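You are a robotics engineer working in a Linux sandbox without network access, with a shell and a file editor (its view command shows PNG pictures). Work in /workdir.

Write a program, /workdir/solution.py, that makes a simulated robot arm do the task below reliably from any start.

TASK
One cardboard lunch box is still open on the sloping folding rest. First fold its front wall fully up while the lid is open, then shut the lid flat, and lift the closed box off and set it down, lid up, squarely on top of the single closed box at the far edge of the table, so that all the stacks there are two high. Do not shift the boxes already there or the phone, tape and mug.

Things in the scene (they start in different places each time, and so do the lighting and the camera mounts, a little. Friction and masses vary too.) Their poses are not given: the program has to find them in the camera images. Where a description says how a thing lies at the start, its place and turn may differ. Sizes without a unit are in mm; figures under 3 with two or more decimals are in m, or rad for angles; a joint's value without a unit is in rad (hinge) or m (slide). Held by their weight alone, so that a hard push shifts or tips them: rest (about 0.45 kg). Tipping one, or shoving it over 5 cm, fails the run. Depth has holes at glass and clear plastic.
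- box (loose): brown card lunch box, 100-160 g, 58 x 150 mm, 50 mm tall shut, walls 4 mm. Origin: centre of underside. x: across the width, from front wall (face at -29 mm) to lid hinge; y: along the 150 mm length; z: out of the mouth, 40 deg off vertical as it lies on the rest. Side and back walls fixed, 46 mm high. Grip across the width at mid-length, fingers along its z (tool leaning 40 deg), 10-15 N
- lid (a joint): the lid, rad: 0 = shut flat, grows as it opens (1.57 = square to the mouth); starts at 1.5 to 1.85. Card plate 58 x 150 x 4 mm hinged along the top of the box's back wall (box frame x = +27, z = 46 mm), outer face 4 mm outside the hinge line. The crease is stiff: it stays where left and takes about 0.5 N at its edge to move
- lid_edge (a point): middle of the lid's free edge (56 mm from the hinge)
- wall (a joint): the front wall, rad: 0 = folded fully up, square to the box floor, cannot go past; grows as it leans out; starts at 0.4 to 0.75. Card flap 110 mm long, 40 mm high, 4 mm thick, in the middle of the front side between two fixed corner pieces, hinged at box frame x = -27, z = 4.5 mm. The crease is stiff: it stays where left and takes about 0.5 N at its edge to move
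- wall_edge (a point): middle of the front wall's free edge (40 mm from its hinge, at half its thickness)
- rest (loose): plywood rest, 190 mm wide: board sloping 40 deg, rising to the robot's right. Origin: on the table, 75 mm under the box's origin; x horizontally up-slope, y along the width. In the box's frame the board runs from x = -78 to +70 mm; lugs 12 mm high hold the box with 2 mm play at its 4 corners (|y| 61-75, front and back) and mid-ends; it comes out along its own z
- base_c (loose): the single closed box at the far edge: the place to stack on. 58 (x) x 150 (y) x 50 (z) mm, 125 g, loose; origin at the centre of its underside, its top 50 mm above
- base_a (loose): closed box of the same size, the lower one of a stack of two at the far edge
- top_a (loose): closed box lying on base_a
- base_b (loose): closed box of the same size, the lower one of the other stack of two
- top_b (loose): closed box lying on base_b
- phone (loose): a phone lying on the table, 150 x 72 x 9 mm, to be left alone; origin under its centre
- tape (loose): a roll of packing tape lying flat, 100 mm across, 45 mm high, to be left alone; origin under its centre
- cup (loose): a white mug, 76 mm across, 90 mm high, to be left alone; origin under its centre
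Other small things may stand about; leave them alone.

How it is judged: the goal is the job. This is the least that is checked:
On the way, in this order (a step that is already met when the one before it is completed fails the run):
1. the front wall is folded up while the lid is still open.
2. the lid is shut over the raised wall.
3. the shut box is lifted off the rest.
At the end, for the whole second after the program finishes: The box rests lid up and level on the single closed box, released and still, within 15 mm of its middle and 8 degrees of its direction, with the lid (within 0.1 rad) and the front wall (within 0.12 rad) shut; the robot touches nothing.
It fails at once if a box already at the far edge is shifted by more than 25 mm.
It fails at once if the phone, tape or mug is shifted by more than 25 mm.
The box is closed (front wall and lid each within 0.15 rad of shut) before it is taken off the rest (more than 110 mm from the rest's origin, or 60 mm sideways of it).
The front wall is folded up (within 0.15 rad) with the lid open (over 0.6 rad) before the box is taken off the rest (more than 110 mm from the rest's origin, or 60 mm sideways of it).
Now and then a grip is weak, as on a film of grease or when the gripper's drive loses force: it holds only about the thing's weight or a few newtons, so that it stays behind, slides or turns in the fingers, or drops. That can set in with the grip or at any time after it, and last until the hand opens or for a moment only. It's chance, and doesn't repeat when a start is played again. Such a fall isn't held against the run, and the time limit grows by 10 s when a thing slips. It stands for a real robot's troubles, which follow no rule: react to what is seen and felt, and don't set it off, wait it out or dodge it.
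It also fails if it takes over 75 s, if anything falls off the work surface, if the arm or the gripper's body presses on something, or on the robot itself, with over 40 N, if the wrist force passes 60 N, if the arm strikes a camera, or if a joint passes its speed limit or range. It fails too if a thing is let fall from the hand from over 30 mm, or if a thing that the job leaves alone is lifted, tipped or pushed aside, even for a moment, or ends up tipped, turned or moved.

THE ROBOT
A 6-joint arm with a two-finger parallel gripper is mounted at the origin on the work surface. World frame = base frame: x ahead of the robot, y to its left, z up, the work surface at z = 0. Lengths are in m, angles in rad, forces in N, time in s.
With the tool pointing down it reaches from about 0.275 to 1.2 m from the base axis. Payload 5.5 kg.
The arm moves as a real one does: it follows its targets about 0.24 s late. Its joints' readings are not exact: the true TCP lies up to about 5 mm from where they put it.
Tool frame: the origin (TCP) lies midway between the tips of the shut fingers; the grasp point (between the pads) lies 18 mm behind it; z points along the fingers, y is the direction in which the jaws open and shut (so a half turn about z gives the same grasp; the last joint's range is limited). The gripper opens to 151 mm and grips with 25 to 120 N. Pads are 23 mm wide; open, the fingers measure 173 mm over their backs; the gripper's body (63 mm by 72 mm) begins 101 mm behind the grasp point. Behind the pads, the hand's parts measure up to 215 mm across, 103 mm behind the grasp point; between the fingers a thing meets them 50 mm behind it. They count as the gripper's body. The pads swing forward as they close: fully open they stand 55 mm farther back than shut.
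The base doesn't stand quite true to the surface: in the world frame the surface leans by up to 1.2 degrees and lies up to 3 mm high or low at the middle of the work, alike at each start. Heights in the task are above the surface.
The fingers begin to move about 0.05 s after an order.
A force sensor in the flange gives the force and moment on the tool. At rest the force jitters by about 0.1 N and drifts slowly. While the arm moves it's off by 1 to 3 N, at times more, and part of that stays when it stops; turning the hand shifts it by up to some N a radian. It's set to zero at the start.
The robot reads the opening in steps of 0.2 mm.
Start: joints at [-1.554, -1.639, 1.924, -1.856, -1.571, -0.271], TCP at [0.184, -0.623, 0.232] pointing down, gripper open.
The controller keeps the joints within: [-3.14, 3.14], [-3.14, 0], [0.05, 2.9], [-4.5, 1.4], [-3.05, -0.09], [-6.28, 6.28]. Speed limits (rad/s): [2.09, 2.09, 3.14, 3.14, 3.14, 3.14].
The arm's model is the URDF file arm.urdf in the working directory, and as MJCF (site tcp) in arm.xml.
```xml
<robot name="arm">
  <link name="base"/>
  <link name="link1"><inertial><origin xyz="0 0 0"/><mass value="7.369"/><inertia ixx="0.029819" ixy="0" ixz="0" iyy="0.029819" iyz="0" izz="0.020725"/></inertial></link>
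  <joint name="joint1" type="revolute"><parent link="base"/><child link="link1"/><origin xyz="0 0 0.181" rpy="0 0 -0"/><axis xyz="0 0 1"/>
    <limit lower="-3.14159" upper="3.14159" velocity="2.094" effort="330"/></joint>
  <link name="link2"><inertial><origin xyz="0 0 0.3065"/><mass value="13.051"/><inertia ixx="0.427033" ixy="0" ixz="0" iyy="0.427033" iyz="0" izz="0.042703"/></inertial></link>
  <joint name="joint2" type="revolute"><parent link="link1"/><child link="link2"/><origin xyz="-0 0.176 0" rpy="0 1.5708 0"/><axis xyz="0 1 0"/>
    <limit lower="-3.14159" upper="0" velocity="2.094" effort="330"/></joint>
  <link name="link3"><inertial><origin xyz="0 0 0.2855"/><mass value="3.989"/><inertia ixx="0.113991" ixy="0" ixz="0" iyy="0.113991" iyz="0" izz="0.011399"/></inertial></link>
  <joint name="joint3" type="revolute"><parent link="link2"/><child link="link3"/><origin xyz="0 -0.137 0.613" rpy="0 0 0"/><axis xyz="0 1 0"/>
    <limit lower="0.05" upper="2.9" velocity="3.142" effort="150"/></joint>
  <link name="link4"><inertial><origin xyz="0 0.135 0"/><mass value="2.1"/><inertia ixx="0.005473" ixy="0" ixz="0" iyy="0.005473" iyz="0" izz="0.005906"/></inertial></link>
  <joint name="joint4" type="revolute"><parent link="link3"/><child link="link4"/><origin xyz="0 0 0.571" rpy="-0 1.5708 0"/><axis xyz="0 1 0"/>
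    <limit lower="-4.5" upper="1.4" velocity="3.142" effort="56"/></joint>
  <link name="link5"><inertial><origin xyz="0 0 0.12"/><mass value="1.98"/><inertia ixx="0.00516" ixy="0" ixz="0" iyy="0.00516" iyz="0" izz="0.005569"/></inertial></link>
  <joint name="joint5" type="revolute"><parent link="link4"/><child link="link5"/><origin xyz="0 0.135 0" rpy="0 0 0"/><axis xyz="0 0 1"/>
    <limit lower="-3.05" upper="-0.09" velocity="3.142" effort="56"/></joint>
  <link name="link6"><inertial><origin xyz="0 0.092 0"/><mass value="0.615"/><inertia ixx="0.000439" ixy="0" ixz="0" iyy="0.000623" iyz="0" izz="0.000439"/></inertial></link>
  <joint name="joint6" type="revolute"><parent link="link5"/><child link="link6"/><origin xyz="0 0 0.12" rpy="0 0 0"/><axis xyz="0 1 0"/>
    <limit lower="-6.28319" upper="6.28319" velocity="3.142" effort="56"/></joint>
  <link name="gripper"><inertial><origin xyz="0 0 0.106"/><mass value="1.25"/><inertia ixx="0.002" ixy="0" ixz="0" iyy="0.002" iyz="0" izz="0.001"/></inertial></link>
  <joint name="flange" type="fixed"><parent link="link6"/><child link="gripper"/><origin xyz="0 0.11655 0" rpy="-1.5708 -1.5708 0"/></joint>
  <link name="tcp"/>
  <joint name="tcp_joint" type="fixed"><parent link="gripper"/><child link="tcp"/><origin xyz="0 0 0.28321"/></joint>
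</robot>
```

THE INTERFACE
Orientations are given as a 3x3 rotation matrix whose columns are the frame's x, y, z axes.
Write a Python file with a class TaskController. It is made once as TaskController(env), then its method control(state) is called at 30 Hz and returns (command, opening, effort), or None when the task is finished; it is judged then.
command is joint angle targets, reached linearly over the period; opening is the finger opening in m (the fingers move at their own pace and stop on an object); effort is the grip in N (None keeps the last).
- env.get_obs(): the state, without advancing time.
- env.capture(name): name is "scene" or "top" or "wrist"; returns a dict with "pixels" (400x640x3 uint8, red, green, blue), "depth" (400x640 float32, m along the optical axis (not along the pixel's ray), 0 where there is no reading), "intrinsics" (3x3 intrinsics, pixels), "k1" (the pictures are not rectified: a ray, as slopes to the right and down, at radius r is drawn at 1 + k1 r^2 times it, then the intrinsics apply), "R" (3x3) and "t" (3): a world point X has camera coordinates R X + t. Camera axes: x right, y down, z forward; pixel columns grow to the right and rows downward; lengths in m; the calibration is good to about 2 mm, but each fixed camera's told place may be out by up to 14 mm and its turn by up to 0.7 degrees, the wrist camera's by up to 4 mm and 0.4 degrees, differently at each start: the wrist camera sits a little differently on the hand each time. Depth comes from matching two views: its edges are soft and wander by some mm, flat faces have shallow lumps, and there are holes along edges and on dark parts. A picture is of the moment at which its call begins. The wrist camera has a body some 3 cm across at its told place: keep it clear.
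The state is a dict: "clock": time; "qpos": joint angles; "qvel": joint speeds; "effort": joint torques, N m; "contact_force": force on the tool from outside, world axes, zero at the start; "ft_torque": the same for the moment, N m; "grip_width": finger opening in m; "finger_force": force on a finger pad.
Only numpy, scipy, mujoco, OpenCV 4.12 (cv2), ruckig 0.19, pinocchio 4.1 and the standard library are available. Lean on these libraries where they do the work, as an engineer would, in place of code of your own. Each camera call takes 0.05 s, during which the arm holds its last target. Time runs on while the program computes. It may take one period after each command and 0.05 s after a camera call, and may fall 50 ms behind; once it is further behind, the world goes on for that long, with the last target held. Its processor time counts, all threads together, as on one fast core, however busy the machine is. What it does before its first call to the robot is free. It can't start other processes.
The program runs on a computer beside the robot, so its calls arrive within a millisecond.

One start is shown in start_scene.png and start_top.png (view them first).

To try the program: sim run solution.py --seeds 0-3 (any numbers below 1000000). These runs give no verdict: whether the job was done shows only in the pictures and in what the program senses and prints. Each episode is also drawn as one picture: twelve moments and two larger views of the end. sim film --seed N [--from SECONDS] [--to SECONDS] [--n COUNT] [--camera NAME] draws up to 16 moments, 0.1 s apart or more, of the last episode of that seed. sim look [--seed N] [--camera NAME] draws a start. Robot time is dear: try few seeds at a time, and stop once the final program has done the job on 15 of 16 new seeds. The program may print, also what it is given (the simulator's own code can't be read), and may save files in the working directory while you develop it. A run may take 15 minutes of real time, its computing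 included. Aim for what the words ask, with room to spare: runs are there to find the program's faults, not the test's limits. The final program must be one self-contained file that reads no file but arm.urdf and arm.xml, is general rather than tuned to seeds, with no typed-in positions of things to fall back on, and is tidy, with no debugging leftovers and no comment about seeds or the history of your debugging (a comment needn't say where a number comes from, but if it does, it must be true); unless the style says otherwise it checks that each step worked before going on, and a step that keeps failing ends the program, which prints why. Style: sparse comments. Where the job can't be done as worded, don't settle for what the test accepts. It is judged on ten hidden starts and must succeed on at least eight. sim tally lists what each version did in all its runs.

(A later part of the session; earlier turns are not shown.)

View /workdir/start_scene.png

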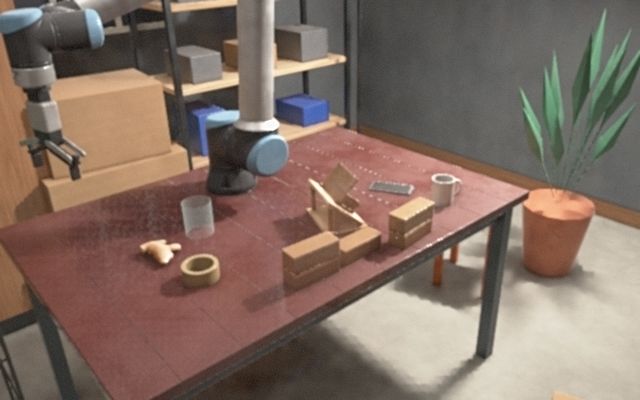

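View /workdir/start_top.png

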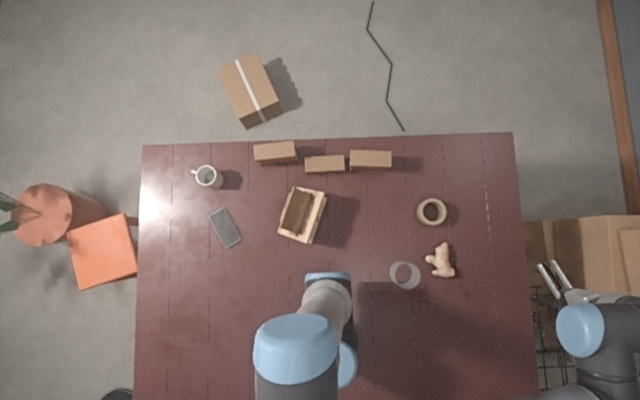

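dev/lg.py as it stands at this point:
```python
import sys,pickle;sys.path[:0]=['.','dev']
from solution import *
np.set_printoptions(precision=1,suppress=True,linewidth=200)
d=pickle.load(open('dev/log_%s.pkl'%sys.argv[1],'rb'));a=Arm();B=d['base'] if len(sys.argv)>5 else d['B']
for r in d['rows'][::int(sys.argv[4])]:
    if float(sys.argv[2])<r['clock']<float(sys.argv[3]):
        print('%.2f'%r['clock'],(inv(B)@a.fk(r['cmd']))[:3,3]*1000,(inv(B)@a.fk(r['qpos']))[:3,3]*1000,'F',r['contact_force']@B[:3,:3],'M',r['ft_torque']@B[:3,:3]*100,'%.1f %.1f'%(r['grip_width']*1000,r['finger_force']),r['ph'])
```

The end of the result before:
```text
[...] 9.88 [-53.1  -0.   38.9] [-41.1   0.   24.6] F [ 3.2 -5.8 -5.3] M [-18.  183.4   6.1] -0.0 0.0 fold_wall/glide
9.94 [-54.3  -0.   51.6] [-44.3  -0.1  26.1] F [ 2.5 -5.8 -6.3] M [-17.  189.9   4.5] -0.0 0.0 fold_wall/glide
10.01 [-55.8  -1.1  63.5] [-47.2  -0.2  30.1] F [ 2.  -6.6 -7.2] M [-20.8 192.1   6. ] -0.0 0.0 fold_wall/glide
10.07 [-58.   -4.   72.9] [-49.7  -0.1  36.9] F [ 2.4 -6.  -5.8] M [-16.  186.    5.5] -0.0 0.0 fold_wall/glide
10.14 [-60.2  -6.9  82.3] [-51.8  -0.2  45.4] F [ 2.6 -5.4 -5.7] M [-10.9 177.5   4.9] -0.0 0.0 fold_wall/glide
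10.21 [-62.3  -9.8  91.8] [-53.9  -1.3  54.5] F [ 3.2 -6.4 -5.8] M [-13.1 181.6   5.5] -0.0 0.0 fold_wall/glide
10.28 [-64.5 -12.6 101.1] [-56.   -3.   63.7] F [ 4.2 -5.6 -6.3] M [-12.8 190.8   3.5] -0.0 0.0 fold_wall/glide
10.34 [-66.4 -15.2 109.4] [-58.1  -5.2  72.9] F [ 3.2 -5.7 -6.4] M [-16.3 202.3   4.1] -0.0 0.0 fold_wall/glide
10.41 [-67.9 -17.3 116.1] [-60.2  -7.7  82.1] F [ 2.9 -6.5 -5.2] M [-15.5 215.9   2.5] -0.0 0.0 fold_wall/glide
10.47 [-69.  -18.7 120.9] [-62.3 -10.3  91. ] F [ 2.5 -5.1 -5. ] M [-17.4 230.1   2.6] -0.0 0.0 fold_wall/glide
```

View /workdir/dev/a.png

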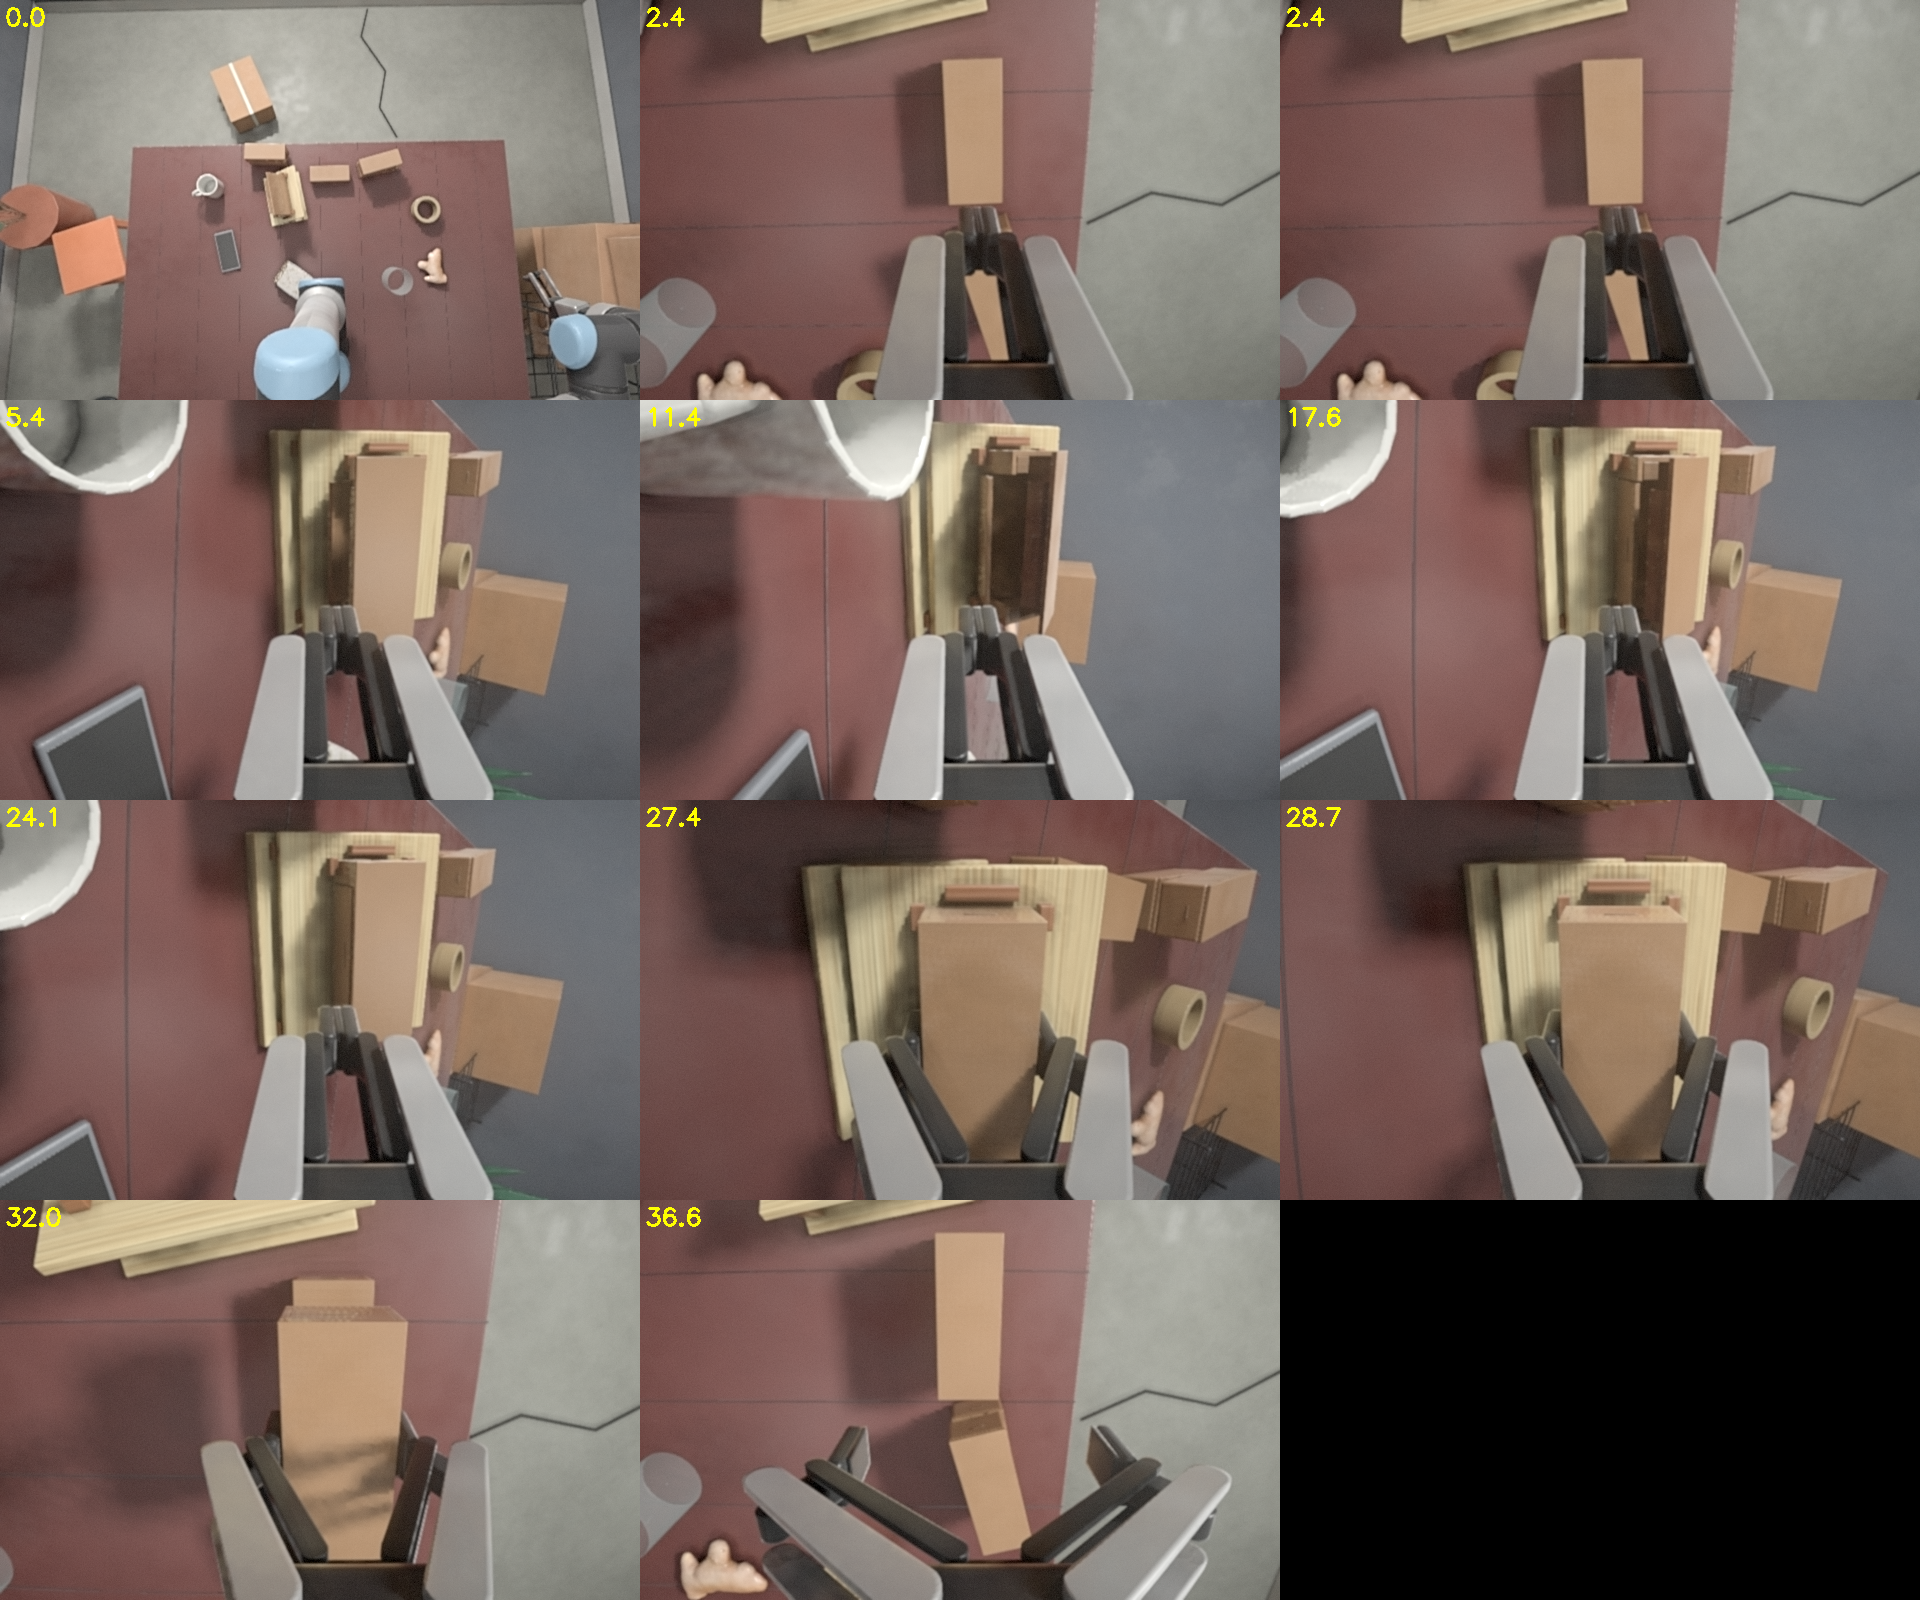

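```bash
cd /workdir; python dev/lg.py 634_99 13.5 15.6 3;echo; python dev/lg.py 634_99 18.5 22.7 3; echo; python dev/lg.py 634_99 25.7 28.2 2; echo; python dev/lg.py 634_99 32.5 35.2 2 b
```

```text
13.59 [-37.3   0.6  18.2] [-38.7   0.7  18.4] F [ 1.4 -5.9 -4.4] M [-18.6 215.2   5.3] -0.0 0.3 fold_wall/touch/settle
13.69 [-37.3   0.6  18.2] [-38.    0.7  18.3] F [ 1.5 -5.7 -3.9] M [-17.5 215.3   5.7] -0.0 0.3 fold_wall/touch/settle
13.79 [-37.3   0.6  18.2] [-37.6   0.7  18.3] F [ 1.6 -5.8 -4.7] M [-17.3 215.6   5. ] -0.0 0.3 fold_wall/touch
13.89 [-37.    0.6  18.2] [-37.4   0.7  18.3] F [ 1.1 -5.6 -4.4] M [-17.7 215.9   4.6] -0.0 0.3 fold_wall/touch/glide
13.99 [-36.    0.6  18.2] [-37.3   0.7  18.3] F [ 1.7 -5.7 -4.2] M [-17.4 217.1   5.9] -0.0 0.3 fold_wall/touch/glide
14.09 [-35.    0.6  18.2] [-37.    0.7  18.3] F [ 1.4 -6.  -4.5] M [-18.2 217.5   6.2] -0.0 0.3 fold_wall/touch/glide
14.19 [-34.    0.6  18.2] [-36.4   0.7  18.3] F [ 1.7 -5.8 -4.4] M [-16.7 215.1   6.2] -0.0 0.3 fold_wall/touch/glide
14.29 [-33.    0.6  18.2] [-35.5   0.7  18.3] F [ 1.2 -6.  -4.3] M [-19.1 215.1   6.7] -0.0 0.3 fold_wall/touch/glide
14.39 [-32.    0.7  18.2] [-34.6   0.7  18.3] F [ 1.6 -5.9 -4.6] M [-18.5 213.4   5.5] -0.0 0.3 fold_wall/touch/glide
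14.49 [-31.    0.7  18.2] [-33.7   0.7  18.3] F [ 1.6 -5.6 -4.5] M [-17.8 212.4   5.5] -0.0 0.3 fold_wall/touch/glide
14.59 [-30.    0.7  18.2] [-32.7   0.7  18.3] F [ 0.7 -5.8 -4.8] M [-17.4 234.2   6.6] -0.0 0.6 fold_wall/touch/glide
14.69 [-29.    0.7  18.2] [-31.7   0.7  18.3] F [ 0.7 -5.8 -4.7] M [-16.9 237.7   7.1] -0.0 0.6 fold_wall/touch/glide
14.79 [-28.3   0.7  18.2] [-30.7   0.7  18.3] F [ 0.9 -5.7 -4.5] M [-17.1 238.8   6.3] -0.0 0.6 fold_wall/touch/glide
14.89 [-28.3   0.7  18.2] [-29.8   0.7  18.3] F [ 1.3 -5.6 -4.2] M [-16.9 238.6   5.3] -0.0 0.6 fold_wall/touch
14.99 [-28.3   0.7  18.2] [-29.1   0.7  18.3] F [ 0.6 -5.3 -4.7] M [-15.7 246.4   5.9] -0.0 0.7 fold_wall/touch
15.09 [-28.3   0.7  18.2] [-28.7   0.7  18.3] F [ 0.9 -5.9 -4.7] M [-14.9 244.5   6.8] -0.0 0.7 fold_wall/touch
15.19 [-28.3   0.7  18.2] [-28.5   0.7  18.3] F [ 0.7 -5.8 -4.7] M [-16.5 245.    6. ] -0.0 0.7 fold_wall/glide
15.29 [-30.1   0.7  18.5] [-28.4   0.7  18.3] F [ 0.8 -6.  -4.7] M [-15.7 244.5   6.6] -0.0 0.7 fold_wall/glide
15.39 [-37.4   0.6  19.3] [-28.8   0.6  18.3] F [ 2.4 -5.7 -5.6] M [-16.5 205.6   5.7] -0.0 0.3 fold_wall/glide
15.49 [-45.7   0.6  25.5] [-30.9   0.7  18.6] F [ 3.2 -6.1 -5.6] M [-17.5 197.5   5. ] -0.0 0.3 fold_wall/glide
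15.59 [-47.4   0.6  43.9] [-35.9   0.6  19.9] F [ 3.2 -5.2 -6.5] M [-15.  192.4   3.8] -0.0 0.0 fold_wall/glide

18.54 [61.2  1.  86.8] [ 52.6   1.4 108.5] F [ 3.4 -6.1 -4.1] M [-17.  178.6   5.2] -0.0 0.0 shut_lid/glide
18.64 [61.2  1.  85.9] [57.   1.2 99.5] F [ 2.6 -6.6 -5. ] M [-18.1 183.5   5.8] -0.0 0.0 shut_lid/glide
18.74 [61.   1.  85.9] [59.2  1.1 93.1] F [ 3.1 -6.1 -5.3] M [-19.6 187.1   6.1] -0.0 0.0 shut_lid/glide
18.84 [57.9  1.  85.9] [60.2  1.  89.5] F [ 2.2 -6.2 -5.4] M [-17.6 187.2   4.9] -0.0 0.0 shut_lid/glide
18.94 [53.   0.9 85.9] [60.   1.  87.7] F [ 3.2 -4.8 -5. ] M [-15.6 183.6   5.4] -0.0 0.0 shut_lid/glide
19.04 [48.   0.9 85.9] [58.   0.9 86.8] F [ 3.3 -5.3 -5.3] M [-15.  183.3   4.9] -0.0 0.0 shut_lid/glide
19.14 [43.   0.9 85.5] [54.6  1.  86.3] F [ 3.2 -5.9 -5.3] M [-17.7 187.9   4.8] -0.0 0.0 shut_lid/glide
19.24 [38.1  0.9 84.5] [50.4  1.  86. ] F [ 3.5 -6.8 -4.3] M [-21.  166.2   5.8] -0.0 0.2 shut_lid/glide
19.34 [33.3  0.9 83.1] [45.8  1.  85.6] F [ 3.2 -6.1 -5.5] M [-18.6 168.1   5.2] -0.0 0.3 shut_lid/glide
19.44 [28.7  0.9 81.1] [41.1  1.  84.8] F [ 3.  -5.8 -4.5] M [-16.2 170.6   5.8] -0.0 0.3 shut_lid/glide
19.54 [24.4  0.8 78.6] [36.4  1.  83.6] F [ 3.5 -5.2 -3.8] M [-14.7 175.9   5.5] -0.0 0.3 shut_lid/glide
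19.64 [20.4  0.8 75.6] [31.8  1.  81.9] F [ 2.9 -6.1 -3.2] M [-15.9 177.8   5.2] -0.0 0.3 shut_lid/glide
19.74 [16.7  0.8 72.2] [27.3  1.  79.7] F [ 3.4 -6.1 -4. ] M [-16.3 181.5   5.3] -0.0 0.3 shut_lid/glide
19.84 [13.5  0.8 68.3] [23.2  1.  77.1] F [ 2.7 -5.9 -4.5] M [-17.2 184.7   6. ] -0.0 0.3 shut_lid/glide
19.94 [10.8  0.8 64.2] [19.4  1.  73.9] F [ 3.  -6.  -3.9] M [-16.  187.7   5.1] -0.0 0.3 shut_lid/glide
20.04 [ 8.6  0.8 59.7] [15.9  1.  70.4] F [ 2.8 -6.2 -3.4] M [-15.3 193.5   5.6] -0.0 0.3 shut_lid/glide
20.14 [ 6.9  0.8 55. ] [13.   1.  66.5] F [ 2.9 -5.6 -4. ] M [-16.  199.1   5.3] -0.0 0.3 shut_lid/glide
20.24 [ 5.9  0.8 50.9] [10.4  0.9 62.3] F [ 2.6 -5.9 -4.2] M [-16.  201.2   5.1] -0.0 0.3 shut_lid/glide
20.34 [ 5.8  0.8 49.9] [ 8.5  0.9 57.9] F [ 2.7 -5.1 -4.2] M [-12.3 205.3   5.5] 0.0 0.3 shut_lid/glide
20.44 [ 5.8  0.8 49.9] [ 7.2  0.8 54.3] F [ 1.9 -5.  -3.8] M [ -7.9 207.1   5.3] 0.0 0.3 shut_lid/touch/settle
20.54 [ 5.8  0.8 49.9] [ 6.4  0.8 52.1] F [ 2.3 -4.9 -3.9] M [ -6.4 209.9   4.9] 0.0 0.3 shut_lid/touch/settle
20.64 [ 5.8  0.8 49.9] [ 6.1  0.8 51. ] F [ 2.2 -4.6 -4.4] M [ -7.7 209.    5.2] 0.0 0.3 shut_lid/touch/settle
20.74 [ 5.8  0.8 49.9] [ 5.9  0.8 50.5] F [ 2.  -5.4 -4.3] M [ -9.5 205.6   5.6] 0.0 0.3 shut_lid/touch/settle
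20.84 [ 5.8  0.8 49.9] [ 5.8  0.9 50.2] F [ 2.4 -5.  -3.9] M [-10.9 203.2   5.4] 0.0 0.3 shut_lid/touch
20.94 [ 5.7  0.8 49.7] [ 5.8  0.9 50.1] F [ 2.4 -5.3 -4.1] M [-11.3 202.7   5.2] 0.0 0.3 shut_lid/touch/glide
21.04 [ 5.7  0.8 48.7] [ 5.7  0.9 50. ] F [ 2.4 -5.6 -3.9] M [-13.6 203.2   4.9] 0.0 0.3 shut_lid/touch/glide
21.14 [ 5.7  0.8 47.7] [ 5.7  0.9 49.7] F [ 2.1 -5.8 -3.5] M [-14.8 213.4   5.9] 0.0 0.3 shut_lid/touch/glide
21.24 [ 5.6  0.8 46.7] [ 5.7  0.9 49.1] F [ 2.2 -5.6 -3.6] M [-16.6 213.9   5.7] 0.0 0.3 shut_lid/touch/glide
21.34 [ 5.6  0.8 45.7] [ 5.6  0.9 48.2] F [ 2.3 -5.8 -3.6] M [-16.3 212.5   5.5] 0.0 0.3 shut_lid/touch/glide
21.44 [ 5.5  0.8 44.7] [ 5.6  0.9 47.3] F [ 2.  -6.  -3.2] M [-16.9 213.4   5.9] 0.0 0.3 shut_lid/touch/glide
21.54 [ 5.5  0.8 43.7] [ 5.6  0.9 46.4] F [ 1.7 -6.  -3.7] M [-16.5 217.1   5.9] 0.0 0.3 shut_lid/touch/glide
21.64 [ 5.5  0.8 42.7] [ 5.5  0.9 45.4] F [ 1.  -5.8 -4. ] M [-15.5 219.7   6. ] 0.0 0.3 shut_lid/touch/glide
21.74 [ 5.4  0.8 41.7] [ 5.5  0.9 44.4] F [ 1.6 -5.7 -4. ] M [-15.8 216.3   6.7] 0.0 0.3 shut_lid/touch/glide
21.84 [ 5.4  0.8 40.7] [ 5.5  0.9 43.4] F [ 1.7 -5.6 -2.9] M [-21.6 208.9   5.8] -0.0 0.6 shut_lid/touch/glide
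21.94 [ 5.5  0.9 43.9] [ 5.6  1.1 42.8] F [ 7.  -8.5  6.6] M [-122.5    2.9    2.6] 0.0 5.5 shut_lid/glide
22.04 [ 5.4  0.9 49.2] [ 5.6  1.1 43. ] F [ 5.1 -6.5 -1.1] M [-43.1  84.9   4.7] 0.0 1.7 shut_lid/glide
22.14 [ 5.4  0.8 60.5] [ 5.4  0.8 44.3] F [ 2.2 -5.4 -5.3] M [-17.7 191.4   6.2] 0.0 0.0 shut_lid/glide
22.24 [ 2.9  0.1 75.5] [ 5.4  0.7 48.9] F [ 2.7 -6.4 -5.9] M [-19.9 190.5   6.4] 0.0 0.0 shut_lid/glide
22.34 [-10.1  -3.8  84.1] [ 5.   0.7 57.6] F [ 3.5 -5.4 -5.5] M [-14.6 167.1   4.8] 0.0 0.0 shut_lid/glide
22.44 [-23.3  -7.8  92.8] [ 1.2 -0.1 67.9] F [ 4.  -5.7 -5.2] M [-12.7 167.7   4.7] 0.0 0.0 shut_lid/glide
22.54 [-36.5 -11.7 101.5] [-6.7 -2.5 77.5] F [ 3.6 -5.5 -5.7] M [-14.2 185.7   4.2] 0.0 0.0 shut_lid/glide
22.64 [-48.5 -15.3 109.5] [-17.1  -5.7  86.7] F [ 4.2 -6.4 -6. ] M [-16.6 204.3   3.6] 0.0 0.0 shut_lid/glide

25.72 [7.4 9.6 7.1] [ 7.1  9.9 32.7] F [ 2.7 -7.1 -4.2] M [-18.4 190.2   5.6] 90.0 0.0 stack/glide
25.78 [7.5 9.6 2.6] [ 7.2  9.9 26.1] F [ 2.3 -5.9 -4. ] M [-16.1 191.4   5.1] 90.0 0.0 stack/glide
25.85 [7.5 9.6 0.6] [ 7.2  9.8 19.7] F [ 2.9 -5.7 -5.1] M [-17.7 192.1   4.8] 90.0 0.0 stack/glide
25.92 [7.5 9.6 0.3] [ 7.3  9.8 13.9] F [ 2.1 -5.5 -5. ] M [-16.7 192.3   5. ] 90.0 0.0 stack/glide
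25.98 [7.5 9.6 0.3] [7.3 9.7 9.4] F [ 3.1 -5.9 -4.3] M [-15.1 189.3   4.7] 90.0 0.0 stack/settle
26.05 [7.5 9.6 0.3] [7.4 9.6 6. ] F [ 3.  -5.9 -4.8] M [-16.9 190.9   4.8] 90.0 0.0 stack/settle
26.12 [7.5 9.6 0.3] [7.4 9.6 3.8] F [ 3.  -5.4 -5. ] M [-16.7 190.6   5.3] 90.0 0.0 stack/settle
26.18 [7.5 9.6 0.3] [7.4 9.6 2.4] F [ 2.6 -5.7 -5.1] M [-17.6 190.5   5.2] 90.0 0.0 stack/settle
26.25 [7.5 9.6 0.3] [7.4 9.6 1.6] F [ 2.7 -5.6 -5. ] M [-17.8 190.8   5.5] 90.0 0.0 stack/settle
26.32 [7.5 9.6 0.3] [7.5 9.6 1.1] F [ 2.6 -5.8 -5.4] M [-17.8 190.5   5.8] 90.0 0.0 stack/settle
26.38 [7.5 9.6 0.3] [7.5 9.6 0.7] F [ 2.8 -6.2 -5.8] M [-17.4 190.8   5.1] 90.0 0.0 stack/settle
26.45 [7.5 9.6 0.3] [7.5 9.6 0.5] F [ 2.7 -5.9 -5.3] M [-18.2 190.4   5.8] 90.0 0.0 stack/fingers/wait
26.52 [7.5 9.6 0.3] [7.5 9.6 0.4] F [ 2.6 -6.2 -5.2] M [-17.2 190.6   4.3] 88.5 0.0 stack/fingers/wait
26.58 [7.5 9.6 0.3] [7.5 9.6 0.4] F [ 2.7 -6.3 -5.5] M [-16.8 190.3   5.2] 78.4 0.0 stack/fingers/wait
26.65 [7.5 9.6 0.3] [7.5 9.6 0.3] F [ 2.8 -5.7 -5.6] M [-18.4 190.3   4.7] 67.6 0.0 stack/fingers
26.72 [7.5 9.6 0.3] [7.6 9.6 0.3] F [ 26.8 -12.8  16.3] M [-289.8 -682.7  -14.1] 57.6 23.2 stack/fingers
26.78 [7.5 9.6 0.3] [7.7 9.8 0.5] F [ 8.1 -6.9 -0.8] M [-83.4 -30.3   1.7] 57.3 26.1 stack/fingers
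26.85 [7.5 9.6 0.3] [7.7 9.8 0.5] F [ 7.8 -7.7 -0.5] M [-83.4 -27.2   2.6] 57.3 26.1 stack/glide
26.97 [7.5 9.6 1.1] [7.7 9.8 0.5] F [ 7.7 -7.6 -0.5] M [-85.9 -27.6   2.8] 57.3 26.1 stack/glide
27.03 [7.4 9.6 3.9] [7.7 9.8 0.5] F [ 7.7 -5.9 -3. ] M [-35.6   0.9   5.1] 57.3 26.0 stack/glide
27.10 [7.4 9.6 8.6] [7.6 9.7 0.7] F [ 3.1 -5.  -6.9] M [ -6.  165.7   5.5] 57.3 26.5 stack/glide
27.17 [ 7.4  9.6 13.9] [7.5 9.5 1.7] F [ 3.2 -5.7 -7.2] M [-16.3 167.5   3.6] 57.3 26.5 stack/glide
27.23 [ 7.4  9.6 19.3] [7.5 9.4 3.8] F [ 2.2 -5.7 -7.2] M [-16.3 176.8   3.9] 57.3 26.5 stack/glide
27.30 [ 7.3  9.6 24.6] [7.4 9.5 7. ] F [ 2.3 -5.  -7.8] M [-16.  172.9   3. ] 57.3 26.5 stack/glide
27.37 [ 7.3  9.6 29.9] [ 7.4  9.5 11. ] F [ 2.9 -5.5 -7.4] M [-15.1 174.5   4.1] 57.3 26.5 stack/glide
27.43 [ 7.3  9.7 35. ] [ 7.3  9.6 15.5] F [ 2.2 -5.5 -5.9] M [-16.7 220.7   4.5] 57.3 26.4 stack/glide
27.50 [ 7.2  9.7 38.7] [ 7.3  9.6 20.3] F [ 1.4 -5.9 -5.4] M [-17.2 222.5   5.2] 57.3 26.4 stack/glide
27.57 [ 7.2  9.7 40.1] [ 7.2  9.7 25.2] F [ 1.9 -5.8 -5.9] M [-16.7 220.9   4.8] 57.3 26.4 stack/glide
27.63 [ 7.2  9.7 40.2] [ 7.2  9.7 29.6] F [ 1.6 -6.3 -5.7] M [-17.5 221.7   5.8] 57.3 26.4 stack/glide
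27.70 [ 7.2  9.7 40.2] [ 7.2  9.8 33.3] F [ 1.7 -5.6 -6.2] M [-17.  221.6   5.2] 57.3 26.4 stack/settle
27.77 [ 7.2  9.7 40.2] [ 7.2  9.8 35.8] F [ 1.8 -5.8 -5.9] M [-16.5 219.7   4.9] 57.3 26.4 stack/settle
27.83 [ 7.2  9.7 40.2] [ 7.2  9.7 37.5] F [ 1.6 -6.6 -6.2] M [-17.5 221.1   4.9] 57.3 26.4 stack/settle
27.90 [ 7.2  9.7 40.2] [ 7.2  9.7 38.5] F [ 2.  -6.  -6.2] M [-16.8 221.2   5.5] 57.3 26.4 stack/settle
27.97 [ 7.2  9.7 40.2] [ 7.2  9.7 39.2] F [ 2.1 -6.3 -6.8] M [-18.2 219.4   4.6] 57.3 26.4 stack/settle
28.03 [ 7.2  9.7 40.2] [ 7.2  9.7 39.6] F [ 2.2 -6.2 -5.7] M [-18.8 220.    5.7] 57.3 26.4 stack/settle
28.10 [ 7.2  9.7 40.3] [ 7.2  9.6 39.8] F [ 2.  -5.8 -6.1] M [-16.9 219.4   4.3] 57.3 26.4 stack/glide

32.53 [ 0.   7.8 66.3] [ 0.   5.  86.2] F [ -3.8 -14.5  -1.2] M [-48.   13.2  14.3] 57.3 26.5 stack/glide
32.60 [ 0.   8.3 63.3] [ 0.   5.7 81.1] F [ -4.2 -15.3  -0.4] M [-48.6  14.4  14.4] 57.3 26.5 stack/glide
32.67 [ 0.   8.4 62.5] [-0.   6.4 76. ] F [ -3.8 -14.8  -1.5] M [-47.4  14.   14.2] 57.3 26.5 stack/glide
32.73 [ 0.   8.4 62.4] [-0.1  7.  71.7] F [ -3.9 -13.8  -1. ] M [-42.8  15.2  13.7] 57.3 26.5 stack/glide
32.80 [ 0.   8.4 62.4] [-0.2  7.5 68.3] F [ -4.3 -14.5  -1.4] M [-45.   15.5  13.9] 57.3 26.5 stack/touch/settle
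32.87 [ 0.   8.4 62.4] [-0.2  7.8 66.1] F [ -4.3 -14.4  -1.1] M [-45.2  17.9  14.5] 57.3 26.5 stack/touch/settle
32.93 [ 0.   8.4 62.4] [-0.2  8.  64.6] F [ -4.6 -14.9  -0.7] M [-45.5  16.9  14.4] 57.3 26.5 stack/touch/settle
33.00 [ 0.   8.4 62.4] [-0.2  8.2 63.7] F [ -4.5 -14.4  -0.3] M [-45.1  16.7  13.9] 57.3 26.5 stack/touch/settle
33.07 [ 0.   8.4 62.4] [-0.1  8.3 63.2] F [ -4.4 -14.1  -0.6] M [-45.2  15.6  13.6] 57.3 26.5 stack/touch/settle
33.13 [ 0.   8.4 62.4] [-0.1  8.3 62.8] F [ -4.  -13.9  -0.9] M [-45.7  15.8  14.3] 57.3 26.5 stack/touch/settle
33.20 [ 0.   8.4 62.4] [-0.1  8.3 62.6] F [ -4.3 -14.4  -0.4] M [-45.3  16.2  14. ] 57.3 26.5 stack/touch
33.27 [ 0.   8.4 62.4] [-0.1  8.4 62.5] F [ -3.9 -14.5  -0.6] M [-45.2  15.6  13.6] 57.3 26.5 stack/touch
33.33 [ 0.   8.4 62.2] [-0.1  8.4 62.4] F [ -4.4 -14.1  -0.7] M [-45.6  15.7  14.1] 57.3 26.5 stack/touch/glide
33.40 [ 0.   8.4 61.6] [-0.1  8.4 62.4] F [ -4.1 -13.9  -0.6] M [-45.   15.3  13.4] 57.3 26.5 stack/touch/glide
33.47 [ 0.   8.4 60.9] [-0.1  8.4 62.3] F [ -4.4 -14.4  -0. ] M [-44.6  15.   14.1] 57.3 26.5 stack/touch/glide
33.53 [ 0.   8.4 60.2] [-0.1  8.4 62. ] F [ -4.3 -14.2  -0.5] M [-44.3  16.   13.9] 57.3 26.5 stack/touch/glide
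33.60 [ 0.   8.4 59.6] [-0.1  8.4 61.6] F [ -3.7 -14.4  -0.9] M [-45.9  15.4  13.5] 57.3 26.5 stack/touch/glide
33.67 [ 0.   8.4 58.9] [-0.1  8.4 61.1] F [ -3.8 -14.4  -0.5] M [-45.5  13.5  13.9] 57.3 26.5 stack/touch/glide
33.73 [ 0.   8.4 58.2] [-0.1  8.4 60.6] F [ -4.3 -13.8  -0.9] M [-45.8  14.7  13.6] 57.3 26.5 stack/touch/glide
33.80 [ 0.   8.4 57.6] [-0.1  8.4 60. ] F [ -3.6 -14.1  -0.8] M [-45.3  14.4  14. ] 57.3 26.5 stack/touch/glide
33.87 [ 0.   8.4 56.9] [-0.1  8.4 59.4] F [ -4.3 -14.3  -0.4] M [-46.2  15.1  14.2] 57.3 26.5 stack/touch/glide
33.93 [ 0.   8.4 56.2] [-0.1  8.4 58.7] F [ -4.5 -14.6  -0.7] M [-46.9  14.4  13.5] 57.3 26.5 stack/touch/glide
34.00 [ 0.   8.4 55.6] [-0.1  8.4 58.1] F [ -3.7 -14.8  -0.4] M [-46.8  14.3  14.3] 57.3 26.5 stack/touch/glide
34.07 [ 0.   8.4 54.9] [-0.1  8.4 57.4] F [ -4.4 -14.5  -1.2] M [-46.6  14.8  14.3] 57.3 26.5 stack/touch/glide
34.13 [-0.1  8.4 56.8] [-0.1  8.4 56.8] F [ -5.3 -14.2   5.2] M [-47.8  71.7  11.9] 57.3 27.1 stack/fingers/wait
34.20 [-0.1  8.4 56.8] [ 0.3  8.4 56.6] F [ -4.1 -14.    0.4] M [-43.3  19.5  13.7] 58.9 0.0 stack/fingers/wait
34.27 [-0.1  8.4 56.8] [ 0.   8.4 56.2] F [ -3.9 -14.3   0.4] M [-47.9  15.4  14.2] 69.0 0.0 stack/fingers/wait
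34.33 [-0.1  8.4 56.8] [-0.   8.4 56.3] F [ -3.9 -14.2   0.2] M [-45.9  14.3  14.4] 79.1 0.0 stack/fingers
34.40 [-0.1  8.4 56.8] [-0.   8.4 56.4] F [ -3.6 -14.4  -0. ] M [-47.6  13.4  13.1] 80.0 0.0 stack/fingers
34.47 [-0.1  8.4 56.8] [-0.   8.4 56.6] F [ -3.7 -14.5   0. ] M [-46.7  12.9  14.3] 80.0 0.0 stack/fingers
34.53 [-0.1  8.4 57. ] [-0.   8.4 56.6] F [ -4.1 -14.8   0.4] M [-48.   12.8  13.8] 80.0 0.0 stack/glide
34.60 [-0.1  8.2 58.7] [-0.1  8.4 56.7] F [ -4.  -14.5   0.4] M [-47.4  13.3  14.1] 80.0 0.0 stack/glide
34.67 [-0.1  7.8 62.8] [-0.1  8.4 56.9] F [ -3.7 -14.1   0.6] M [-47.1  13.6  13.2] 80.0 0.0 stack/glide
34.73 [-0.1  7.2 69.6] [-0.2  8.3 57.5] F [ -3.8 -14.6   0. ] M [-45.8  13.4  13.8] 80.0 0.0 stack/glide
34.80 [-0.   6.4 79.1] [-0.2  8.1 59.2] F [ -4.2 -14.1  -1. ] M [-47.4  13.8  14.1] 80.0 0.0 stack/glide
34.87 [-0.   5.3 91. ] [-0.3  7.8 62.6] F [ -4.2 -13.4  -1.3] M [-45.1  12.5  13.6] 80.0 0.0 stack/glide
34.93 [ -0.    4.1 104.1] [-0.3  7.3 67.9] F [ -3.9 -13.6  -2.2] M [-45.8  12.3  14.4] 80.0 0.0 stack/glide
35.00 [ -0.    2.9 117.4] [-0.2  6.7 75.3] F [ -4.3 -14.4  -2.3] M [-44.3  12.8  13.3] 80.0 0.0 stack/glide
35.07 [ -0.    1.7 130.6] [ 0.   5.9 84.7] F [ -3.9 -14.5  -2.1] M [-46.2  12.3  13.6] 80.0 0.0 stack/glide
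35.13 [ -0.    0.5 143.9] [ 0.2  4.9 95.4] F [ -3.  -15.   -0.9] M [-46.   12.5  14.1] 80.0 0.0 stack/glide
```

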